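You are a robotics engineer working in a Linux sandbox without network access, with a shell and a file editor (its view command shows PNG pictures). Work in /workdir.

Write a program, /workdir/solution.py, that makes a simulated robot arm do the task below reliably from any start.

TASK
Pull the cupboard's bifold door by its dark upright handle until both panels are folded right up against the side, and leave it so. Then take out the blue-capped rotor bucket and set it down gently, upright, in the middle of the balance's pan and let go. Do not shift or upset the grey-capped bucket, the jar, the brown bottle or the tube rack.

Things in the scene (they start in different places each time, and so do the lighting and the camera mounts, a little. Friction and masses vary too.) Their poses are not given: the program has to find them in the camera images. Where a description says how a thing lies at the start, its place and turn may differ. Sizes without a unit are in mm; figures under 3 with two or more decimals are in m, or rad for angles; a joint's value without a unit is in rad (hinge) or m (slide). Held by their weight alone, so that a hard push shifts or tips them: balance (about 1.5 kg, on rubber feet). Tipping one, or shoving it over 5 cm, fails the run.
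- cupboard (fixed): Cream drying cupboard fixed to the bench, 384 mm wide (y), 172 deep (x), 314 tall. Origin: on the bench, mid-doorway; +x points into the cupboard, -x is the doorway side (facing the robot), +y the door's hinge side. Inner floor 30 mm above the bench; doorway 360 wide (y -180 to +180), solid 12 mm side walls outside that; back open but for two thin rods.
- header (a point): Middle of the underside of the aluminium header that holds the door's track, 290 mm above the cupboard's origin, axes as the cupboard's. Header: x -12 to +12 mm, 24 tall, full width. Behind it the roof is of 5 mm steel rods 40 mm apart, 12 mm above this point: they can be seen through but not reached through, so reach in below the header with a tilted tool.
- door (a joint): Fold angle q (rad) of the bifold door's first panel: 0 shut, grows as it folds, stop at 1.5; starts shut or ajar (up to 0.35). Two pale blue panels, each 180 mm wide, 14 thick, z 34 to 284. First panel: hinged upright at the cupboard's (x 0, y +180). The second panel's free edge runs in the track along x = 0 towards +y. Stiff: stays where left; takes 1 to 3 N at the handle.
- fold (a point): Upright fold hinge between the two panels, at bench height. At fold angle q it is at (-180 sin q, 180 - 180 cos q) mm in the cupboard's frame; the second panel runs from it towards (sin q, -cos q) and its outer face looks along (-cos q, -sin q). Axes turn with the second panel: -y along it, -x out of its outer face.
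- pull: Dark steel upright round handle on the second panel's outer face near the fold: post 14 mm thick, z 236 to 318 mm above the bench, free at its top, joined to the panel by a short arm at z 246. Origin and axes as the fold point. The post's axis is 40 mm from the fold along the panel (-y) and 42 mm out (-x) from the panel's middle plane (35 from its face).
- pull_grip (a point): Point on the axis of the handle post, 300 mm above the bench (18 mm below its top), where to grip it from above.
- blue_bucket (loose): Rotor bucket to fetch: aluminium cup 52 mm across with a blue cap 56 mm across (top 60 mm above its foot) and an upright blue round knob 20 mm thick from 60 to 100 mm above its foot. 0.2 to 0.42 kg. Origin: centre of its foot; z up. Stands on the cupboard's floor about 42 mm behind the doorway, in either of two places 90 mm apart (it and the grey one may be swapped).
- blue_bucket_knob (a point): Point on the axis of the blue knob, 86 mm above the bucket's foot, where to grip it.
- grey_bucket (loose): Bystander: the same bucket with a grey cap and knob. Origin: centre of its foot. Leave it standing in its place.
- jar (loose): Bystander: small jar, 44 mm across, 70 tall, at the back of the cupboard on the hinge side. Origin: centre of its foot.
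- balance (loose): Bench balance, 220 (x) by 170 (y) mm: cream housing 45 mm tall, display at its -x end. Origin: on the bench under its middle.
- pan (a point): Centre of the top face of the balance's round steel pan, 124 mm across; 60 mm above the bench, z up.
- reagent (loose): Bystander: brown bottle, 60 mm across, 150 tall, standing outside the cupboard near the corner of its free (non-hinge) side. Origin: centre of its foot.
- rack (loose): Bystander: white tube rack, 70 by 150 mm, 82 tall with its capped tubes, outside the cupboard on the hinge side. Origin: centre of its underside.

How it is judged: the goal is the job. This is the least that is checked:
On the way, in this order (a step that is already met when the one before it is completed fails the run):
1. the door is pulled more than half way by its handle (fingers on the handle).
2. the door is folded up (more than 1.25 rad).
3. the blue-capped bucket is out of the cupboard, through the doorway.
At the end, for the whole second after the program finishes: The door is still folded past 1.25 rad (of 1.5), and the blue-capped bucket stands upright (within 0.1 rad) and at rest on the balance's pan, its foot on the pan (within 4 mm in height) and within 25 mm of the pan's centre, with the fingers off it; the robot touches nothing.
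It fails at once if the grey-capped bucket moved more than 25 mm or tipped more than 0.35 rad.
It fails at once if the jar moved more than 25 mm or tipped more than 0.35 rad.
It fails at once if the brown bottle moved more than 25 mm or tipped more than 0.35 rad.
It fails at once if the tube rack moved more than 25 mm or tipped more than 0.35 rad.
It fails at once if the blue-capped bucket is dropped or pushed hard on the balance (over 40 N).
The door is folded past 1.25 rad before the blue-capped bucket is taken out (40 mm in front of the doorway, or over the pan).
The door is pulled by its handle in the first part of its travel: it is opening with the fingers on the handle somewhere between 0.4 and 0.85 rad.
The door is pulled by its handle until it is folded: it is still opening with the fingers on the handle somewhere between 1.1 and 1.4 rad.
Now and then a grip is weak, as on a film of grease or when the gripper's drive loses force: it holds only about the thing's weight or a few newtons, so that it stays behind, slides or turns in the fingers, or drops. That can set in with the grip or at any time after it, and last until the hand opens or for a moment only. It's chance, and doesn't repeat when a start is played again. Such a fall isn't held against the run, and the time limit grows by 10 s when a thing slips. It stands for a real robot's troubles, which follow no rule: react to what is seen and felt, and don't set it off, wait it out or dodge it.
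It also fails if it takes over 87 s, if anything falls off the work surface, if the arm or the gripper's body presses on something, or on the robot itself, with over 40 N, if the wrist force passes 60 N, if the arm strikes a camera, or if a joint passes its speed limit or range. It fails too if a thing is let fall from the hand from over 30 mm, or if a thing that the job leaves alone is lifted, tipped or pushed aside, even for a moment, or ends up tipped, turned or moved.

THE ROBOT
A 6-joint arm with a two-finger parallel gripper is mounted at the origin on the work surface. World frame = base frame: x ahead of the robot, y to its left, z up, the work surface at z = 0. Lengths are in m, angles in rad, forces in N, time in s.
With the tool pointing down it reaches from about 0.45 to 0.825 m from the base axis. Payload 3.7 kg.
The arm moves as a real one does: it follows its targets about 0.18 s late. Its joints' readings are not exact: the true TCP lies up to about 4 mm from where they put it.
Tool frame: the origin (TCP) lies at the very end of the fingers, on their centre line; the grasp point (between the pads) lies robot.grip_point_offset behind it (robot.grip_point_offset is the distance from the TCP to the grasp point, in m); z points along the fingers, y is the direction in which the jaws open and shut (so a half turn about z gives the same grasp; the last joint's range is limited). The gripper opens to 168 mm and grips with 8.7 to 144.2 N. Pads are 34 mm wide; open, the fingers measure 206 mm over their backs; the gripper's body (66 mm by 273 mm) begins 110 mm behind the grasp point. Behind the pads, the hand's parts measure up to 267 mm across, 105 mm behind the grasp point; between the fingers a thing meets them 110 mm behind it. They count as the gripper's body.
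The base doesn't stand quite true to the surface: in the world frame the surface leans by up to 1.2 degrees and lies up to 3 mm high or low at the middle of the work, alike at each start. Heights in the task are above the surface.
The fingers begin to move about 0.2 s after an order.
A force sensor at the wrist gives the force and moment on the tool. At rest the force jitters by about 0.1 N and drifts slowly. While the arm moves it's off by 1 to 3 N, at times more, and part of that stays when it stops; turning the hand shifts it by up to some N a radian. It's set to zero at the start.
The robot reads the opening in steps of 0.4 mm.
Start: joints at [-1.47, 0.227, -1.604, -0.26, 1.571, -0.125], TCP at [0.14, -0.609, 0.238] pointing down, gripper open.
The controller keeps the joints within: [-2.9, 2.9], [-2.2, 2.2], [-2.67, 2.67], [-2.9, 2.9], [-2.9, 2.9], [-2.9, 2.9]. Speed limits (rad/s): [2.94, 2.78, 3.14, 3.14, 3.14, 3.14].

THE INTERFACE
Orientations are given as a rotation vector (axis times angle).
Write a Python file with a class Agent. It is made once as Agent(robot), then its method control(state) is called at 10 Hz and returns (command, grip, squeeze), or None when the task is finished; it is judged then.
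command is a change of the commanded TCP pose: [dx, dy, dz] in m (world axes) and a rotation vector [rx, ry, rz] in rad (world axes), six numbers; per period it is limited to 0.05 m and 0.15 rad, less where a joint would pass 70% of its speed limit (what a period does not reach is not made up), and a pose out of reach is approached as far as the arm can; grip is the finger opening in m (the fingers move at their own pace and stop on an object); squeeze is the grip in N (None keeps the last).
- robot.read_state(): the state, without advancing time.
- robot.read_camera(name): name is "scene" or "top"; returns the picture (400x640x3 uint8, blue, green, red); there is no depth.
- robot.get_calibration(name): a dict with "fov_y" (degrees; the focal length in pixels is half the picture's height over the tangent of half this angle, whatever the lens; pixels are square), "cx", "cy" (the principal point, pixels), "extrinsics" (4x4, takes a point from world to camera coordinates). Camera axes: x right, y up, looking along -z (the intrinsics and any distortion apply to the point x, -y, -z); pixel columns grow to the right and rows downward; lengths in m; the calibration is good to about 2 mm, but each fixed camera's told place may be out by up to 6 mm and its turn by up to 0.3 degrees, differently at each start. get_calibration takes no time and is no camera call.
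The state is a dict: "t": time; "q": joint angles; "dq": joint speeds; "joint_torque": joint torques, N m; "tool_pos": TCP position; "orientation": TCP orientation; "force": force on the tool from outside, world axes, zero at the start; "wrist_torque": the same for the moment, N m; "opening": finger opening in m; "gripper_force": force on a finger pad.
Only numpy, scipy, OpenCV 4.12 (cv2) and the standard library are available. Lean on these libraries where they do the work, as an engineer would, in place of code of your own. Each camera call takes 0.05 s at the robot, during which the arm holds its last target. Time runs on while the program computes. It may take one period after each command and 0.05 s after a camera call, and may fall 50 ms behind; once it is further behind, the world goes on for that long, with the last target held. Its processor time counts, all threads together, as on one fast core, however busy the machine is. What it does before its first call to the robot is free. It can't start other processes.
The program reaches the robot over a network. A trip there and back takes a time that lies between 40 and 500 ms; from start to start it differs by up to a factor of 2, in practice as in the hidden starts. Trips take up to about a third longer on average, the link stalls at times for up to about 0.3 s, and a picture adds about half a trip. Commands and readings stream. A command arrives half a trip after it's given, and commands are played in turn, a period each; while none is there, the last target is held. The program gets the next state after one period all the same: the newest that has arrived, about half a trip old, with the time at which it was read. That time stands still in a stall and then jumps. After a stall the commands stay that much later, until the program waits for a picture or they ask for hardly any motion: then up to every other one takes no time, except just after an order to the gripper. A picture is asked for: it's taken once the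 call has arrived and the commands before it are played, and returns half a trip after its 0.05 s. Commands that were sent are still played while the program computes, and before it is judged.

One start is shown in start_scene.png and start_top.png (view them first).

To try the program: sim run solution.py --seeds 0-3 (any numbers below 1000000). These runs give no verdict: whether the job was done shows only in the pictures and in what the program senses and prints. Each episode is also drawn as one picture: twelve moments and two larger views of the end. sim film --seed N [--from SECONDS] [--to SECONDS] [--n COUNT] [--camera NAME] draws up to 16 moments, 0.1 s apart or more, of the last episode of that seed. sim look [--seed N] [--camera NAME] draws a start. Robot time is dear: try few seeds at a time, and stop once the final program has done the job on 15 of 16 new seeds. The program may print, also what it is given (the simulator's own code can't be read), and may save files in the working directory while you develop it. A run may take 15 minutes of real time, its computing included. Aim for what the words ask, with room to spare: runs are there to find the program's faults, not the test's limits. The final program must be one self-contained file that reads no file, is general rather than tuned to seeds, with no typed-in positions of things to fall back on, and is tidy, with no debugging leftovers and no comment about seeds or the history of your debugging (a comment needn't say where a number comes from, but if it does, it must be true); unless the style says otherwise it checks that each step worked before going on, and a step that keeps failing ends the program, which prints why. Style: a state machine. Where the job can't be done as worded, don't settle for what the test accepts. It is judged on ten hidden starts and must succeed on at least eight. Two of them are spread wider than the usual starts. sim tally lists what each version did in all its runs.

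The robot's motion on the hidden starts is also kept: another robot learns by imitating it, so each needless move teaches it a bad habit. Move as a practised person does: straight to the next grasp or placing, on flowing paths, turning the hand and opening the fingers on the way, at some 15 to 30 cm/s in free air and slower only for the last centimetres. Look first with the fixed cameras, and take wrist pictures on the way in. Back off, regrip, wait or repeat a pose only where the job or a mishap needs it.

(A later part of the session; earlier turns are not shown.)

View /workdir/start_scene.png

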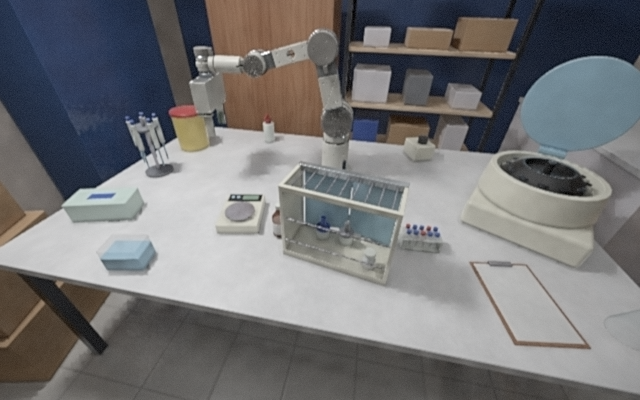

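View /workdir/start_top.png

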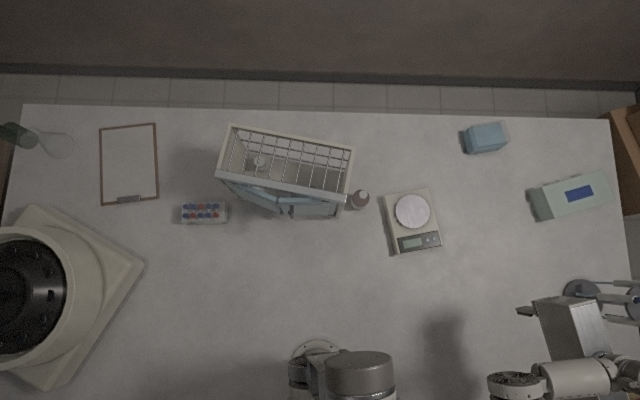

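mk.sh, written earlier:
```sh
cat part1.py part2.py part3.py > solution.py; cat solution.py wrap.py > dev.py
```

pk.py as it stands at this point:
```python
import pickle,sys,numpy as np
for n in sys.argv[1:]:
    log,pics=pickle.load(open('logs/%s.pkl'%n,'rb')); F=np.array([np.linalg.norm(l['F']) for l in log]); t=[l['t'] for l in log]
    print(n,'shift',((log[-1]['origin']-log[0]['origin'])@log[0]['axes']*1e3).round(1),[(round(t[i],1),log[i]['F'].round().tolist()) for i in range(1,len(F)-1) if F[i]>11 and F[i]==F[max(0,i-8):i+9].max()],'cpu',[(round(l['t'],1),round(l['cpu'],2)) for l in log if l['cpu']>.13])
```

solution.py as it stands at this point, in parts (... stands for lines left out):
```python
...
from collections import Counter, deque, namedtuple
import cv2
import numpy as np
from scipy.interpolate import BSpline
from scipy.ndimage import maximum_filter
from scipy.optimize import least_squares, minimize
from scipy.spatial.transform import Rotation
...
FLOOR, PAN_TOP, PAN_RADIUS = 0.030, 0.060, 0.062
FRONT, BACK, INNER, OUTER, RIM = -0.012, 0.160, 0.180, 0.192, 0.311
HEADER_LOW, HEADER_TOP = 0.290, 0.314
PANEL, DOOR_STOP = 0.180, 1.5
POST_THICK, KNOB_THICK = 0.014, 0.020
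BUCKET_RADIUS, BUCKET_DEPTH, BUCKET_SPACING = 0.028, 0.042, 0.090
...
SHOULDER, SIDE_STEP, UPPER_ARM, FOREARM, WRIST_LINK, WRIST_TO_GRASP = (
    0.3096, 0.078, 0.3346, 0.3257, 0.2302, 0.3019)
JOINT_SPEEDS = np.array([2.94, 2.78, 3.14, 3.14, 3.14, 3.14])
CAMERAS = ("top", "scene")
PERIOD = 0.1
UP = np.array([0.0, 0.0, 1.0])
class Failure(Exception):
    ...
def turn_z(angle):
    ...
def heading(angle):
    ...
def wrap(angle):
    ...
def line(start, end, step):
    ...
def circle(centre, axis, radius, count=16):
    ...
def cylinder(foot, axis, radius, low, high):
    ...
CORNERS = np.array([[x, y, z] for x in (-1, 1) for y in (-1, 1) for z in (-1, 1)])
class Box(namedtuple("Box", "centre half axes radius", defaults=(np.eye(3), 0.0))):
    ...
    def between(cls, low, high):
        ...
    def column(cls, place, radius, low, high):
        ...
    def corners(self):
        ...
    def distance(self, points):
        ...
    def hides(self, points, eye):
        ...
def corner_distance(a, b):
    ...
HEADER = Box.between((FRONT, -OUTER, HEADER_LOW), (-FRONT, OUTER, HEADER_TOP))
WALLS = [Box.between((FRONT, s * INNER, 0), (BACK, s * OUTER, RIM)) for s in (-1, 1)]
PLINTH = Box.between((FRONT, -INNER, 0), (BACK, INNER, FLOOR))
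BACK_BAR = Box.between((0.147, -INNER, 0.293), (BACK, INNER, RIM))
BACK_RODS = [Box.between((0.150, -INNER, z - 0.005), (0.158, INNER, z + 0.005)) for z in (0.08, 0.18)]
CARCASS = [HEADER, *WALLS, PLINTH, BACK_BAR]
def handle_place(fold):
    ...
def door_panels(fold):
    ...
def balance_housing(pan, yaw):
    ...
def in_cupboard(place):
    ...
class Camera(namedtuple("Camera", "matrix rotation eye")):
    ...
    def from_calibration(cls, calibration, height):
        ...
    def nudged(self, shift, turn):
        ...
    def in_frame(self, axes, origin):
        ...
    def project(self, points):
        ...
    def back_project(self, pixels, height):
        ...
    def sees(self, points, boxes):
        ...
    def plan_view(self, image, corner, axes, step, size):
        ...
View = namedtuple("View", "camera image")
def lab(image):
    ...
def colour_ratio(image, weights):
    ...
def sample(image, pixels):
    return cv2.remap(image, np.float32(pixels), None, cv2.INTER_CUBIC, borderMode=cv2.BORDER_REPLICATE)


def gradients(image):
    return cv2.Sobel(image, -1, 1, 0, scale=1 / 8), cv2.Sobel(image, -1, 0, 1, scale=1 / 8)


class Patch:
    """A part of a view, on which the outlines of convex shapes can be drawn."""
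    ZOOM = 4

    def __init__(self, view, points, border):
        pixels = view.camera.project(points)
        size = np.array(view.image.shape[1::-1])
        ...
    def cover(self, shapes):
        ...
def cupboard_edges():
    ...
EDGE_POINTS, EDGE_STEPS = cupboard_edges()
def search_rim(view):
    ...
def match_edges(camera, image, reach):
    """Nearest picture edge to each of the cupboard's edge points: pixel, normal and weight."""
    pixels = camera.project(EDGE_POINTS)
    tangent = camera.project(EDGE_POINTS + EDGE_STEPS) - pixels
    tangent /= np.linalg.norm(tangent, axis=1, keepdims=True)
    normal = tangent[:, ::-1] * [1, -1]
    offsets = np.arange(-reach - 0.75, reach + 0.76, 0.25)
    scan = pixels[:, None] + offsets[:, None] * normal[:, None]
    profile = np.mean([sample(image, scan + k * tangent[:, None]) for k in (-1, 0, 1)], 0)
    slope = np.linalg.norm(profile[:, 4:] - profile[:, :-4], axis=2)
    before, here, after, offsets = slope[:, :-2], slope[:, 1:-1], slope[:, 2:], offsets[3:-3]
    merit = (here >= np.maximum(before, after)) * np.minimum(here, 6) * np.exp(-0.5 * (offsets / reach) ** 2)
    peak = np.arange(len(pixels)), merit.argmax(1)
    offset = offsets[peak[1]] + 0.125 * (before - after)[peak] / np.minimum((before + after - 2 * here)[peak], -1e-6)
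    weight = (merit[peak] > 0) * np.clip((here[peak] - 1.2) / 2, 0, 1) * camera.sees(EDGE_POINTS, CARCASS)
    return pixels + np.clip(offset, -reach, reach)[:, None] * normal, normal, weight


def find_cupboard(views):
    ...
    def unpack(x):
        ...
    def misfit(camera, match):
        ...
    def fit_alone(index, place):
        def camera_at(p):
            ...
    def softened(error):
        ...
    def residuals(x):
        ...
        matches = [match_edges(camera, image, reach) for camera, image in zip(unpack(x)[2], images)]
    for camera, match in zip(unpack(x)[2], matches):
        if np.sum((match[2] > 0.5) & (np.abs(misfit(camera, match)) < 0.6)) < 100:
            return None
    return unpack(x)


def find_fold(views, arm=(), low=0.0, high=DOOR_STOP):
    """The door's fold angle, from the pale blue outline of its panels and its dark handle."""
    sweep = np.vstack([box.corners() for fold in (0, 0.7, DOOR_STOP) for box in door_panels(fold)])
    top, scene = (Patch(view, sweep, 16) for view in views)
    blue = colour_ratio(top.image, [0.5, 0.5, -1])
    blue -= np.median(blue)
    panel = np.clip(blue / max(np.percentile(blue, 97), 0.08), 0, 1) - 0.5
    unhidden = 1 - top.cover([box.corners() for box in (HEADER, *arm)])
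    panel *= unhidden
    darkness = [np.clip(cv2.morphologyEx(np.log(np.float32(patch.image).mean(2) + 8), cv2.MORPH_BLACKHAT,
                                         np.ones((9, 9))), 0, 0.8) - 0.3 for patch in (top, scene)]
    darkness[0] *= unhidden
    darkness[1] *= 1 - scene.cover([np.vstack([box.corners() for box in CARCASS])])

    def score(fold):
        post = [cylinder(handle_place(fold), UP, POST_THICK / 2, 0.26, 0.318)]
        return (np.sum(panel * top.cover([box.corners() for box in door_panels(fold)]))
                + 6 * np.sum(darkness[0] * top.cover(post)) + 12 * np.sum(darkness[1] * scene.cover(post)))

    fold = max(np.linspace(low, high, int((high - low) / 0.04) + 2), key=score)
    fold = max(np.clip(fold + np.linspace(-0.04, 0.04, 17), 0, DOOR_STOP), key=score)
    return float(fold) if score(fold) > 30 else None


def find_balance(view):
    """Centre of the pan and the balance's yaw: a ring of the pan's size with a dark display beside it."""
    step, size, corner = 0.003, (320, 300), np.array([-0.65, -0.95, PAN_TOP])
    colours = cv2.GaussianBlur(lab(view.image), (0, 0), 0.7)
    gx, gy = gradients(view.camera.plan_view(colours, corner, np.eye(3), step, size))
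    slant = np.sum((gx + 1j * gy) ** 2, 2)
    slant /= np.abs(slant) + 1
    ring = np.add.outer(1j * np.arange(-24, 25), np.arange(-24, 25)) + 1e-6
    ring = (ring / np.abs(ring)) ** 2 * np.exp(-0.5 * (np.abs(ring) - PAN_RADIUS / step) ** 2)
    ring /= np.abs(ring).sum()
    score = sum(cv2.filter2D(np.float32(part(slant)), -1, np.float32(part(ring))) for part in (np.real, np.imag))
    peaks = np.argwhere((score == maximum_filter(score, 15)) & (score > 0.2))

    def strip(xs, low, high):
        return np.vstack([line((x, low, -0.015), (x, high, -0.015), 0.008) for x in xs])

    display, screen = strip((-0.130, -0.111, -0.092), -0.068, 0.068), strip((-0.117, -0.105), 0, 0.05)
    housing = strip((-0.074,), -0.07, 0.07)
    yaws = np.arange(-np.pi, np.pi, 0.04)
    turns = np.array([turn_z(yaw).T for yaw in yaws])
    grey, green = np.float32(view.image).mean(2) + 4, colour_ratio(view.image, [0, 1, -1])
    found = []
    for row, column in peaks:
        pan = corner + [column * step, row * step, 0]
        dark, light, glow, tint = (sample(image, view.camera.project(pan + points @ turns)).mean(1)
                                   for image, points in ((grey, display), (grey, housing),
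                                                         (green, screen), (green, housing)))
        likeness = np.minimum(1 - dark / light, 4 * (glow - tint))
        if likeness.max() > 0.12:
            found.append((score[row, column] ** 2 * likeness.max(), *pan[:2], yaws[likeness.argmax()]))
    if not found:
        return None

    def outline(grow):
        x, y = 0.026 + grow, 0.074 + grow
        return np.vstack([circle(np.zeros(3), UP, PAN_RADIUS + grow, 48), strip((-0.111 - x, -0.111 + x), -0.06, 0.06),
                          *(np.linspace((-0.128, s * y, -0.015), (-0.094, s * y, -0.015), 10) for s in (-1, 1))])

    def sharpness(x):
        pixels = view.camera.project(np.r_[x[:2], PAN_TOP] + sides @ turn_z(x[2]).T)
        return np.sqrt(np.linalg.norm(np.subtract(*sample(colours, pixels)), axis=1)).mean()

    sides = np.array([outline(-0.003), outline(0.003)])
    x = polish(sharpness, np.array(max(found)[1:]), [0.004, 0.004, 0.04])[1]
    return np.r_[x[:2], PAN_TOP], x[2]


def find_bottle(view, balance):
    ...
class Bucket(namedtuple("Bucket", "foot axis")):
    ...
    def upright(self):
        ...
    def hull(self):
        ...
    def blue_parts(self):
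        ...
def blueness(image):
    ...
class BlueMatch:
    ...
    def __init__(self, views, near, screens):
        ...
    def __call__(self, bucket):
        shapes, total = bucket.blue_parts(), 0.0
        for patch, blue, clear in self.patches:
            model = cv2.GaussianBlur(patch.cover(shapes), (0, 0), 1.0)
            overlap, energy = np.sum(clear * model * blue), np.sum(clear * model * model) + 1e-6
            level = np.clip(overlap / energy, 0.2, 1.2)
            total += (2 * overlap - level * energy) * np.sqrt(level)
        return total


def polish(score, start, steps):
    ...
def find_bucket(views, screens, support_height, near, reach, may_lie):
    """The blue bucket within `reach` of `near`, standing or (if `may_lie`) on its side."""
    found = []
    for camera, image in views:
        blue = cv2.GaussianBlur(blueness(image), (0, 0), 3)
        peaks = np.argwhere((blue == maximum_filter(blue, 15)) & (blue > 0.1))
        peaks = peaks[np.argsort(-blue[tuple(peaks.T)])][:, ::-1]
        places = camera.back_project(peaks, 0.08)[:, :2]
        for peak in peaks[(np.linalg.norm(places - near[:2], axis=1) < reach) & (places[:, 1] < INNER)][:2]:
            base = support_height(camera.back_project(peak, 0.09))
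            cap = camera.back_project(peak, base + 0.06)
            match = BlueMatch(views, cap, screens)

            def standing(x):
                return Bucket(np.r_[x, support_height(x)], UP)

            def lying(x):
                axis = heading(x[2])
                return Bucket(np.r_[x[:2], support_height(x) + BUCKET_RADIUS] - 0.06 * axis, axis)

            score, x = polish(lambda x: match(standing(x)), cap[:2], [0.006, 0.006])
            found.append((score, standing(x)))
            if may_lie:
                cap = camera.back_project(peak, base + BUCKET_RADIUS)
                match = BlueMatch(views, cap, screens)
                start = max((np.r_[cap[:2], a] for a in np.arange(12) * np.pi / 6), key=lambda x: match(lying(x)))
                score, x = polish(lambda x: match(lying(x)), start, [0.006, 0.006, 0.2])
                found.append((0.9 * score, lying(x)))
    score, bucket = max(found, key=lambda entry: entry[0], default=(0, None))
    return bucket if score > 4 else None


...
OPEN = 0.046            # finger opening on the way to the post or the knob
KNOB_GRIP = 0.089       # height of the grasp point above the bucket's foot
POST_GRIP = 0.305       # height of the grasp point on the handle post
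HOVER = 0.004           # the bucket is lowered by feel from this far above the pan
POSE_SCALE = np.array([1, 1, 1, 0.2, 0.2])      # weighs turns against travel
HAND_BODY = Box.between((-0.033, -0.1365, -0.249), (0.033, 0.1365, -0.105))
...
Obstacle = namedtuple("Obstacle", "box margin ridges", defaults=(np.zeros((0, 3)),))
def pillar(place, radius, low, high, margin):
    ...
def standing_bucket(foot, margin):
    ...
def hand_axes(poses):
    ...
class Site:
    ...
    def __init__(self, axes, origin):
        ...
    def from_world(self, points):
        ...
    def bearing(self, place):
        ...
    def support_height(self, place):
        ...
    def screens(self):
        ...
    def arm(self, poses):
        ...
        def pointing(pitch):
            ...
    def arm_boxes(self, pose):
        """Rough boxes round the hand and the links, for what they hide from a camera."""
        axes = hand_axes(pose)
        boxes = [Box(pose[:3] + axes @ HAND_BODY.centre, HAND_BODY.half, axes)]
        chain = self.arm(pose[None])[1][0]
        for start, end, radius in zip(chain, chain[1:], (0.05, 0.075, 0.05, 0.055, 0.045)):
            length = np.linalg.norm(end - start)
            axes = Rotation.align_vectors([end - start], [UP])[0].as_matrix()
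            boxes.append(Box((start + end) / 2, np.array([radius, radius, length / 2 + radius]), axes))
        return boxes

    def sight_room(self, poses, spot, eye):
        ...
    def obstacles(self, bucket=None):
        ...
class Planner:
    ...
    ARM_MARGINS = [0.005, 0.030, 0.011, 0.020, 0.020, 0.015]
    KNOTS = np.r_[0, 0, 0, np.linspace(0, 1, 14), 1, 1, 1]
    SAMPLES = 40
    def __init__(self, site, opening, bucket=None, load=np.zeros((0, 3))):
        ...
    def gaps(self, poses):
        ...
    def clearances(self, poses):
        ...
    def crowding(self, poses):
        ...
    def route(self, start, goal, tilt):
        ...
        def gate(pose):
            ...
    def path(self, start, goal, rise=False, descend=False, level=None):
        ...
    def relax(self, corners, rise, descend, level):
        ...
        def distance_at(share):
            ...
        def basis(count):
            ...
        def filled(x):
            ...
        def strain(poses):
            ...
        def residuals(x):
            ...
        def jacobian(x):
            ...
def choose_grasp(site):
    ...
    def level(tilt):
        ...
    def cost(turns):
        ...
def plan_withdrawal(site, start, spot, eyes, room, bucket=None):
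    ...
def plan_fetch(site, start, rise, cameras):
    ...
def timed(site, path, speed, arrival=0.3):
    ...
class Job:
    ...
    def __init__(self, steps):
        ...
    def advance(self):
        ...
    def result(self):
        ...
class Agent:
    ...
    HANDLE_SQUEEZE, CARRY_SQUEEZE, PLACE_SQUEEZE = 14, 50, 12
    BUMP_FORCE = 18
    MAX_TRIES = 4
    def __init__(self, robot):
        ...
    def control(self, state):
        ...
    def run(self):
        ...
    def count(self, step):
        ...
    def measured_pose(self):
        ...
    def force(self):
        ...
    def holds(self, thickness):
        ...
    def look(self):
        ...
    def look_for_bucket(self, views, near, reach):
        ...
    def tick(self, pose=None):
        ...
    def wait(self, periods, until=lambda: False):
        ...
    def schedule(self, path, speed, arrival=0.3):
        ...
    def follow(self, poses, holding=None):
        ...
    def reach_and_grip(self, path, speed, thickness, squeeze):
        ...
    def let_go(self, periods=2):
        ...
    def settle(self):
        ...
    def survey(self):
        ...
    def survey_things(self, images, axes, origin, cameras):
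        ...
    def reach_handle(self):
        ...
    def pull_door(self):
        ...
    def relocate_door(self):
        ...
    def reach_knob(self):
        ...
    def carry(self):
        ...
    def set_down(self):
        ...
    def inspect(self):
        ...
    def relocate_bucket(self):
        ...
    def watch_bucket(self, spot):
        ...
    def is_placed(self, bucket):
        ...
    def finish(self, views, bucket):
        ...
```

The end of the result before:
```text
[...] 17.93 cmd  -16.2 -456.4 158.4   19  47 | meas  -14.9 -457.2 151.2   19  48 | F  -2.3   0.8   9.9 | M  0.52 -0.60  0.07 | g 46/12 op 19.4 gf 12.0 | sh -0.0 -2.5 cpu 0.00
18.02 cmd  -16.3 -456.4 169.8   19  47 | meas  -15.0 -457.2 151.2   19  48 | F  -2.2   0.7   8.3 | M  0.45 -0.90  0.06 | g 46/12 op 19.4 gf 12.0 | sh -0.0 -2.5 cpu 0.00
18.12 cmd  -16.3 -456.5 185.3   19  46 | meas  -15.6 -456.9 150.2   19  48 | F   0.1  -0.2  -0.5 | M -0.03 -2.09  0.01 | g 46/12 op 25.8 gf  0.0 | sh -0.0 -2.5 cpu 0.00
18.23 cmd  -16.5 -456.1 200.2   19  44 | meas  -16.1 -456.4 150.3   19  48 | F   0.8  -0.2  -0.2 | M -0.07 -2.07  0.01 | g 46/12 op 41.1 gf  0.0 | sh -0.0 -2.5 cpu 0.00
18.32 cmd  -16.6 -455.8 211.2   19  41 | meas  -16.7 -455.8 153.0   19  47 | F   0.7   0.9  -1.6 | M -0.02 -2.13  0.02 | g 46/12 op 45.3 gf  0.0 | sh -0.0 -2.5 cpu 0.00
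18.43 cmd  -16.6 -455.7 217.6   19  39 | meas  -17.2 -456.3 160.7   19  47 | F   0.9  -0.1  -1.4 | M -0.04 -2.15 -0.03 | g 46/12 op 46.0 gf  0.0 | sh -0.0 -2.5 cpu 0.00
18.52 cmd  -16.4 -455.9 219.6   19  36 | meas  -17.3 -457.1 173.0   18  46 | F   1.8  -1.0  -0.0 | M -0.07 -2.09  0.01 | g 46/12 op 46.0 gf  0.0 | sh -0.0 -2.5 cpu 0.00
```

```bash
cd /workdir; cat > t13.py <<'EOF'
import pickle,sys
exec(open('solution.py').read().replace("    score, bucket = max(found","    print([(round(float(s),1),'U' if b.upright else 'L',((b.foot-REF)*1000).round().tolist()) for s,b in found])\n    score, bucket = max(found"))
REF=np.zeros(3)
def load(n):
    log,pics=pickle.load(open('logs/%s.pkl'%n,'rb'))
    a=object.__new__(Agent); ims=[p[2] for p in pics[:2]]
    a.survey_things(ims,*find_cupboard([View(Camera.from_calibration(p[3],400),p[2]) for p in pics[:2]])); return a,log,pics
def crop(v,c,shapes,z=10,h=20):
    o=(v.camera.project(c)-h).astype(int); im=cv2.resize(v.image[o[1]:o[1]+2*h,o[0]:o[0]+2*h],None,fx=z,fy=z,interpolation=cv2.INTER_CUBIC)
    for s in shapes: cv2.polylines(im,[cv2.convexHull(np.int32((v.camera.project(s)-o+.5)*z))],True,(0,0,255))
    return im
if __name__=='__main__':
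  rows=[]
  for n in sys.argv[1:]:
    a,log,pics=load(n); s=a.site; row=[]; REF=s.pan
    for c,p in zip(a.cameras,pics): row.append(crop(View(c,p[2]),handle_place(s.fold)+.3*UP,[cylinder(handle_place(s.fold),UP,.007,.236,.318)]+[b.corners() for b in door_panels(s.fold)]))
    s.fold=1.5; k=len(pics)-2
    for k in range(2,len(pics),2):
        a.pose=[l for l in log if l['t']<=pics[k][0]][-1]['pose']; V=[View(c,p[2]) for c,p in zip(a.cameras,pics[k:])]
        b=a.look_for_bucket(V,s.pan,.12)
        if k==len(pics)-2:
            for v in V: row.append(crop(v,s.pan+.05*UP,Bucket(s.pan,UP).blue_parts()+[circle(s.pan,UP,.062)]))
            row.append(crop(View(v.camera,np.repeat(np.uint8(np.clip(blueness(v.image)*400+30,0,255))[...,None],3,2)),s.pan+.05*UP,Bucket(s.pan,UP).blue_parts()))
    rows.append(np.hstack(row))
  cv2.imwrite('a.png',np.vstack(rows))
EOF
python3 t13.py 94254 31917 22007 20028
```

View /workdir/a.png

```text
[(7.2, 'U', [36.0, 15.0, 30.0]), (7.3, 'U', [36.0, 14.0, 30.0])]
[(30.1, 'U', [4.0, 7.0, 0.0]), (17.4, 'L', [7.0, -52.0, 28.0]), (29.6, 'U', [4.0, 6.0, 0.0]), (24.0, 'L', [-73.0, -34.0, 28.0])]
[(24.4, 'U', [48.0, 383.0, -30.0])]
[(15.2, 'U', [9.0, -0.0, 0.0]), (4.4, 'L', [39.0, -66.0, 28.0]), (14.5, 'U', [7.0, 0.0, 0.0]), (11.7, 'L', [1.0, 1.0, 28.0])]
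[(13.7, 'U', [295.0, 307.0, -30.0])]
[(22.1, 'U', [9.0, -1.0, 0.0]), (8.8, 'L', [54.0, -51.0, 28.0]), (22.4, 'U', [8.0, -1.0, 0.0]), (12.4, 'L', [-67.0, -35.0, 28.0])]
[(8.4, 'U', [127.0, 347.0, -30.0])]
[(1.4, 'U', [-5.0, 8.0, 0.0]), (1.3, 'L', [22.0, -46.0, 28.0])]
[(42.3, 'U', [3.0, -1.0, 0.0]), (28.1, 'L', [30.0, -67.0, 28.0])]
```

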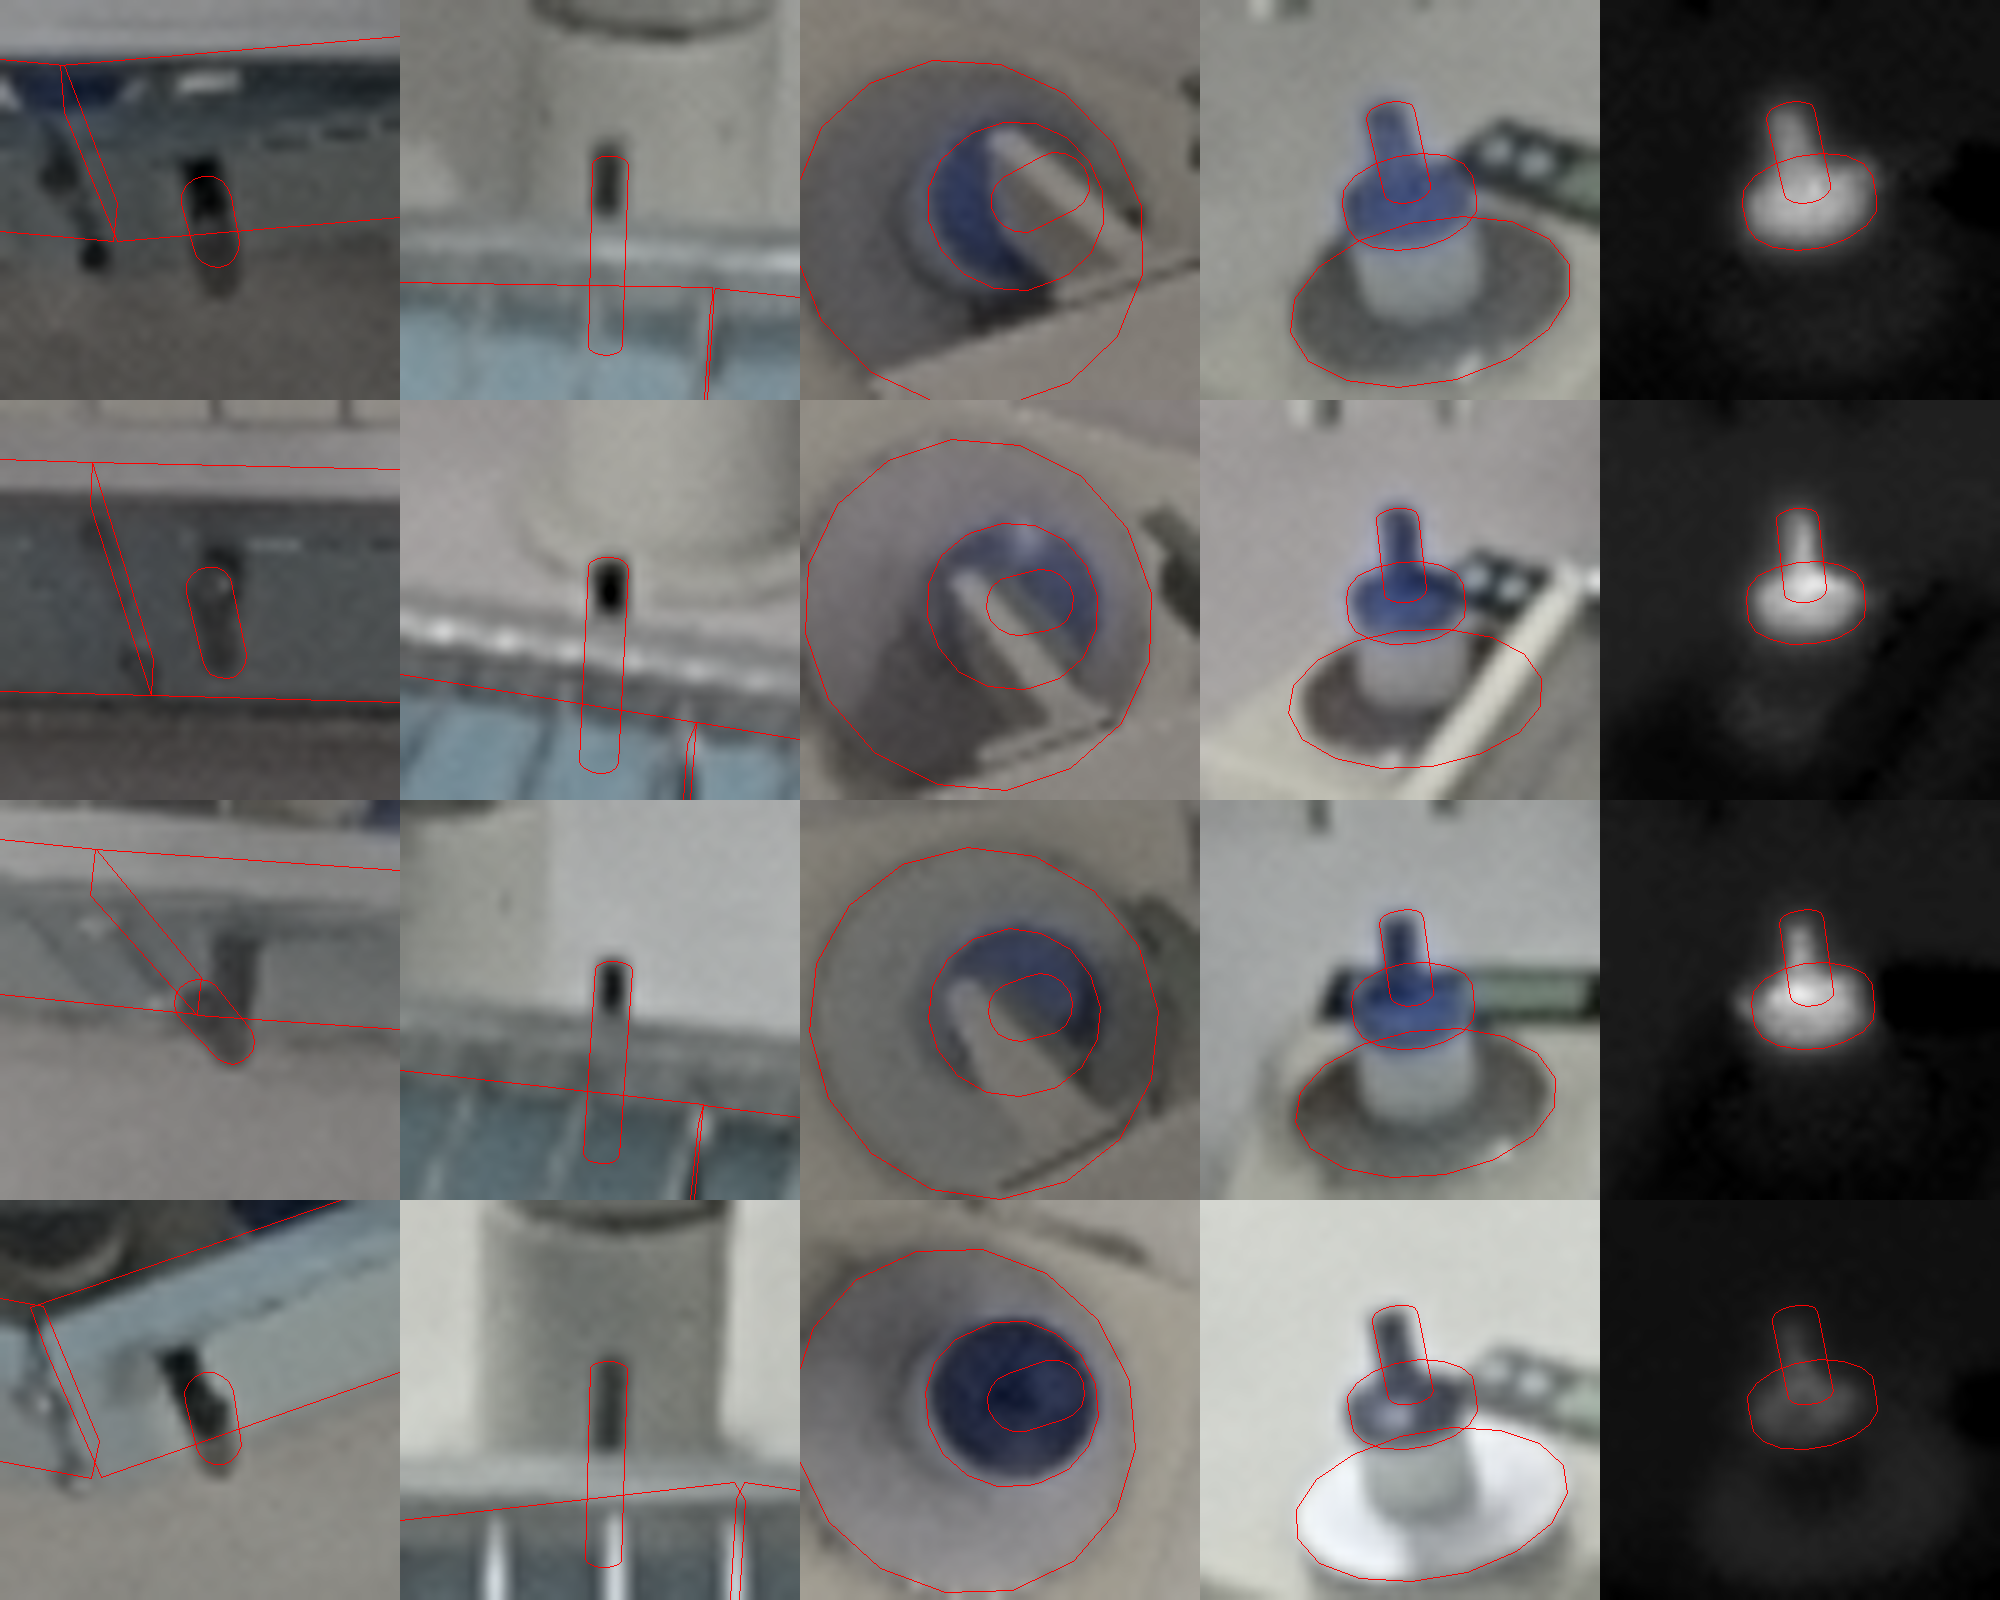

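```bash
cd /workdir; python3 - <<'EOF'
s=open('part1.py').read()
a=s.index("def find_fold"); b=s.index("def find_balance")
s=s[:a]+'''def find_fold(views, arm=(), low=0.0):
    """The door's fold angle: roughly from its pale blue outline and dark handle, then from its edges."""
    sweep = np.vstack([box.corners() for fold in (0, 0.7, DOOR_STOP) for box in door_panels(fold)])
    top, scene = (Patch(view, sweep, 16) for view in views)
    blue = colour_ratio(top.image, [0.5, 0.5, -1])
    blue -= np.median(blue)
    blue = np.clip(blue / max(np.percentile(blue, 97), 0.08), 0, 1) - 0.5
    blue *= 1 - top.cover([box.corners() for box in (HEADER, *arm)])
    dark = cv2.morphologyEx(np.log(np.float32(scene.image).mean(2) + 8), cv2.MORPH_BLACKHAT, np.ones((9, 9)))
    dark = (np.clip(dark, 0, 0.8) - 0.3) * (1 - scene.cover([np.vstack([box.corners() for box in CARCASS])]))

    def likeness(fold):
        post = cylinder(handle_place(fold), UP, POST_THICK / 2, 0.26, 0.318)
        return (np.sum(blue * top.cover([box.corners() for box in door_panels(fold)]))
                + 12 * np.sum(dark * scene.cover([post])))

    rough = max(np.linspace(low, DOOR_STOP, int((DOOR_STOP - low) / 0.03) + 2), key=likeness)
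    if likeness(rough) < 10:
        return None

    def edges(fold):
        shares = np.array([(x, y, z) for x in (-1, 1) for z in (-1, 1) for y in np.linspace(-0.9, 0.9, 25)])
        panels = door_panels(fold)
        return (np.vstack([box.centre + shares * box.half @ box.axes.T for box in panels]),
                np.repeat([box.axes[:, 1] for box in panels], len(shares), 0))

    colours = [lab(view.image) for view in views]
    shown = [view.camera.sees(edges(rough)[0], [*CARCASS, *door_panels(rough), *arm]) for view in views]

    def sharpness(fold):
        total = 0
        for view, image, seen in zip(views, colours, shown):
            pixels, _, normal = project_edges(view.camera, *edges(fold))
            sides = sample(image, np.array([pixels - 0.7 * normal, pixels + 0.7 * normal]))
            total += np.sqrt(np.linalg.norm(sides[0] - sides[1], axis=1))[seen].sum()
        return total

    return max(np.clip(rough + np.linspace(-0.06, 0.06, 25), 0, DOOR_STOP), key=sharpness)


'''+s[b:]
s=s.replace('''    pixels = camera.project(EDGE_POINTS)
    tangent = camera.project(EDGE_POINTS + EDGE_STEPS) - pixels
    tangent /= np.linalg.norm(tangent, axis=1, keepdims=True)
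    normal = tangent[:, ::-1] * [1, -1]
''','''    pixels, tangent, normal = project_edges(camera, EDGE_POINTS, EDGE_STEPS)
''')
s=s.replace('''class Patch:''','''def project_edges(camera, points, directions):
    """Pixels of points on edges, with the edges' unit tangents and normals in the picture."""
    pixels = camera.project(points)
    tangent = camera.project(points + 0.01 * directions) - pixels
    tangent /= np.linalg.norm(tangent, axis=1, keepdims=True)
    return pixels, tangent, tangent[:, ::-1] * [1, -1]


class Patch:''')
s=s.replace("(blue > 0.1))","(blue > np.median(blue) + 0.035))").replace("energy, 0.2, 1.2)","energy, 0.07, 1.2)").replace("if score > 4 else","if score > 1.2 else")
open('part1.py','w').write(s)
s=open('part2.py').read()
s=s.replace('''        boxes = [Box(pose[:3] + axes @ HAND_BODY.centre, HAND_BODY.half, axes)]
''','''        fingers = Box.between((-0.020, -OPEN / 2 - 0.022, -0.105), (0.020, OPEN / 2 + 0.022, 0.014))
        boxes = [Box(pose[:3] + axes @ part.centre, part.half, axes) for part in (HAND_BODY, fingers)]
''')
open('part2.py','w').write(s)
EOF
sh mk.sh; python3 t13.py 94254 31917 22007 20028 >/dev/null;  python3 t13.py 94254 31917 22007 20028
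cat > t14.py <<'EOF'
import pickle,time,glob
exec(open('solution.py').read().replace("    score, bucket = max(found","    OUT.append([(round(float(s),1),int(b.foot[1]*1000)) for s,b in found])\n    score, bucket = max(found").replace("    if likeness(rough) < 10","    OUT.append((round(rough,2),int(likeness(rough))))\n    if likeness(rough) < 10"))
OUT=[]
def one(f):
    OUT.clear(); d=pickle.load(open(f,'rb'))
    a=object.__new__(Agent); m=a.survey_things([d[n] for n in CAMERAS],*find_cupboard([View(Camera.from_calibration(d[n+'_cal'],400),d[n]) for n in CAMERAS])); s=a.site
    V=[View(c,d[n]) for c,n in zip(a.cameras,CAMERAS)]
    find_bucket(V,s.screens(),s.support_height,s.pan,.12,True)
    v=V[0]; z=7;h=17; o=(v.camera.project(handle_place(s.fold)+[.015,.015,.3])-h).astype(int); im=cv2.resize(v.image[o[1]:o[1]+2*h,o[0]:o[0]+2*h],None,fx=z,fy=z,interpolation=cv2.INTER_CUBIC)
    im=np.uint8(np.clip(im*(130/im.mean()),0,255))
    for sh in [circle(handle_place(s.fold)+.318*UP,UP,.007)]+[b.corners()[1::2] for b in door_panels(s.fold)]: cv2.polylines(im,[cv2.convexHull(np.int32((v.camera.project(sh)-o+.5)*z))],True,(0,0,255))
    return '%s %s %.3f %s'%(f[5:-4],m,s.fold,OUT),im
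from multiprocessing import Pool
R=Pool(4).map(one,sorted(glob.glob('data/[ps]*.pkl')))
for r in R: print(r[0].replace('np.float64',''))
cv2.imwrite('b.png',np.vstack([np.hstack([r[1] for r in R[i:i+8]]) for i in range(0,56,8)]))
EOF
OMP_NUM_THREADS=1 python3 t14.py
```

View /workdir/b.png

```text
[(7.1, 'U', [39.0, 14.0, 30.0]), (7.1, 'U', [39.0, 15.0, 30.0])]
[(27.4, 'U', [3.0, 2.0, 0.0]), (20.5, 'L', [-66.0, -53.0, 28.0]), (27.3, 'U', [3.0, 1.0, 0.0]), (20.5, 'L', [-65.0, -50.0, 28.0])]
[(24.4, 'U', [48.0, 382.0, -30.0])]
[(14.8, 'U', [4.0, 2.0, 0.0]), (11.5, 'L', [-84.0, -70.0, 28.0]), (14.8, 'U', [5.0, 3.0, 0.0]), (11.6, 'L', [-107.0, -27.0, 28.0])]
[(16.0, 'U', [299.0, 308.0, -30.0]), (14.1, 'U', [297.0, 308.0, -30.0])]
[(16.7, 'U', [5.0, -0.0, 0.0]), (13.5, 'L', [-75.0, -71.0, 28.0]), (16.7, 'U', [5.0, -0.0, 0.0]), (13.2, 'L', [-76.0, -71.0, 28.0])]
[(9.4, 'U', [126.0, 348.0, -30.0]), (9.5, 'U', [127.0, 348.0, -30.0])]
[(5.9, 'U', [11.0, 4.0, 0.0]), (2.8, 'L', [41.0, -37.0, 28.0]), (5.9, 'U', [12.0, 4.0, 0.0]), (3.6, 'L', [4.0, 3.0, 28.0])]
[(45.1, 'U', [3.0, -1.0, 0.0]), (30.5, 'L', [35.0, -64.0, 28.0]), (44.0, 'U', [3.0, -1.0, 0.0]), (32.4, 'L', [-34.0, 37.0, 28.0])]
p00 None 0.285 [((0.24), 394), [(10.4, -75), (11.4, -75), (10.6, -75)], [(-1.2, -468), (0.5, -528)]]
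p01 None 0.028 [((0.09), 781), [(31.4, 17)], []]
p02 None 0.108 [((0.12), 378), [(20.3, 13), (20.3, 13)], []]
p03 None 0.029 [((0.03), 706), [(21.4, -74), (0.3, 10)], [(-0.0, -507), (0.9, -496), (0.6, -547), (3.3, -504)]]
p04 None 0.116 [((0.18), 707), [(13.6, -75), (14.0, -75)], [(0.0, -425), (1.3, -383), (-0.5, -422), (1.4, -393)]]
p05 None 0.000 [((0.0), 794), [(34.9, -77), (-0.2, 9)], [(0.3, -404), (2.8, -477), (2.7, -409), (5.3, -416)]]
p06 None 0.349 [((0.29), 462), [(11.3, 11), (11.5, 11)], [(-3.1, -403), (-0.4, -464), (-3.7, -409), (0.2, -339), (0.0, -555), (1.9, -355)]]
p07 None 0.305 [((0.26), 419), [(9.4, -76), (9.5, -76)], [(0.1, -430), (1.1, -436), (1.3, -437), (3.2, -380)]]
p08 None 0.028 [((0.09), 440), [(11.9, 12), (12.0, 12)], []]
p09 None 0.116 [((0.18), 527), [(22.4, 15), (-1.4, 113), (22.4, 15)], []]
p10 None 0.087 [((0.15), 463), [(9.7, -77), (10.0, -77)], [(1.2, -355), (0.7, -405), (1.8, -357), (0.9, -278)]]
p11 None 0.015 [((0.0), 187), [(16.1, -73), (14.1, -73)], []]
p12 None 0.108 [((0.12), 593), [(38.5, 9), (38.5, 9)], []]
p13 None 0.104 [((0.06), 357), [(24.9, -77), (23.5, -77)], []]
p14 None 0.226 [((0.18), 490), [(25.4, 14), (25.7, 15)], [(-3.0, -418), (0.0, -358), (-0.9, -418), (1.2, -378)]]
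p15 None 0.211 [((0.18), 493), [(15.6, -73), (15.6, -73)], []]
s01036 None 0.329 [((0.32), 506), [(40.7, 12), (41.0, 12)], []]
s06723 None 0.339 [((0.32), 421), [(31.5, 15), (-0.6, 170), (31.6, 15)], []]
s08554 None 0.005 [((0.0), 828), [(21.1, 16)], []]
s13466 None 0.000 [((0.0), 743), [(19.5, -76)], []]
s14985 None 0.146 [((0.21), 524), [(23.2, 13), (23.2, 13)], []]
s16361 None 0.004 [((0.06), 487), [(11.4, -74), (5.1, -71), (11.1, -74)], [(0.3, -383), (1.9, -345)]]
s16503 None 0.275 [((0.24), 354), [(11.3, -74), (-0.8, 194), (11.4, -74)], []]
s16710 None 0.009 [((0.06), 817), [(20.2, 17)], []]
s16924 None 0.329 [((0.32), 452), [(27.2, 13), (-0.3, -78), (27.4, 12)], []]
s19163 None 0.221 [((0.21), 568), [(21.1, -75), (21.9, -75)], [(-1.3, -444), (1.3, -377), (-1.3, -393), (2.2, -373)]]
s22534 None 0.078 [((0.12), 501), [(-1.9, 138), (-1.7, 28), (7.5, -75)], []]
s22632 None 0.119 [((0.06), 353), [(13.2, 15), (13.2, 15), (-0.3, -76)], [(1.2, -399), (1.5, -372), (4.3, -398), (1.5, -371)]]
s23654 None 0.113 [((0.12), 471), [(9.3, -72), (9.3, -72)], []]
s26139 None 0.250 [((0.24), 406), [(22.2, 13), (22.3, 13)], []]
s27771 None 0.116 [((0.18), 463), [(6.1, -72), (-1.0, 130), (6.1, -72)], [(-0.6, -379), (0.2, -440)]]
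s31917 None 0.005 [((0.0), 733), [(24.8, -72)], []]
s32349 None 0.231 [((0.21), 442), [(23.5, 13), (-0.4, -76), (23.5, 13)], [(1.4, -428), (2.5, -377), (-0.0, -522), (3.8, -372)]]
s35562 None 0.092 [((0.15), 334), [(14.4, -77), (-1.2, 24), (14.5, -77)], [(1.8, -418), (3.2, -484), (3.6, -416), (4.1, -405)]]
s37954 None 0.000 [((0.06), 716), [(34.0, 12)], []]
s39724 None 0.300 [((0.26), 675), [(40.9, 16), (0.1, -61), (40.9, 16)], [(2.0, -311), (2.3, -276), (2.1, -317), (3.1, -319), (2.4, -317), (3.6, -325)]]
s40104 None 0.014 [((0.03), 750), [(30.3, -74)], [(-1.7, -339), (-0.3, -333)]]
s44084 None 0.029 [((0.03), 690), [(21.1, -73)], [(-1.1, -477), (0.5, -417), (-0.2, -479), (1.4, -461)]]
s48810 None 0.000 [((0.03), 732), [(22.3, 13), (22.5, 13), (0.2, -72)], [(1.8, -440), (2.5, -387)]]
s49412 None 0.112 [((0.15), 342), [(18.0, 11), (17.4, 11)], []]
s55927 None 0.097 [((0.15), 369), [(6.7, 18), (7.4, 18), (7.0, 18)], [(-2.2, -392), (-0.3, -436)]]
s56415 None 0.275 [((0.24), 455), [(22.7, -78), (22.8, -78)], []]
s56803 None 0.246 [((0.21), 438), [(19.4, 10), (19.5, 10)], []]
s61330 None 0.349 [((0.29), 455), [(22.7, 13), (22.7, 13)], []]
s65390 None 0.060 [((0.0), 433), [(-1.3, 27), (-0.0, 195), (10.2, -66)], [(0.8, -284), (0.5, -367)]]
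s66503 None 0.098 [((0.12), 673), [(21.3, -75), (21.2, -74)], [(-3.3, -348), (-0.8, -404)]]
s67771 None 0.207 [((0.15), 355), [(14.9, 15), (0.0, -11), (15.1, 15)], []]
s68983 None 0.324 [((0.29), 464), [(13.4, -76), (13.4, -76)], [(2.6, -393), (2.9, -454), (3.8, -392), (4.1, -327)]]
s71677 None 0.197 [((0.15), 435), [(14.4, -71)], []]
s72659 None 0.024 [((0.03), 838), [(21.5, -75), (-1.1, 17)], []]
s83561 None 0.246 [((0.21), 368), [(22.3, -72), (21.6, -73)], []]
s87382 None 0.231 [((0.21), 635), [(18.6, -74), (18.6, -74)], []]
s94254 None 0.028 [((0.09), 338), [(7.0, 14), (7.0, 14)], [(-2.4, -440), (-0.8, -506), (-3.0, -439), (-1.2, -377)]]
s96285 None 0.000 [((0.06), 297), [(18.1, 16), (17.3, 16)], []]
s99522 None 0.116 [((0.18), 571), [(8.5, 13), (-0.7, -71), (8.5, 13)], []]
s99713 None 0.063 [((0.12), 559), [(16.2, 15), (16.3, 15)], []]
```

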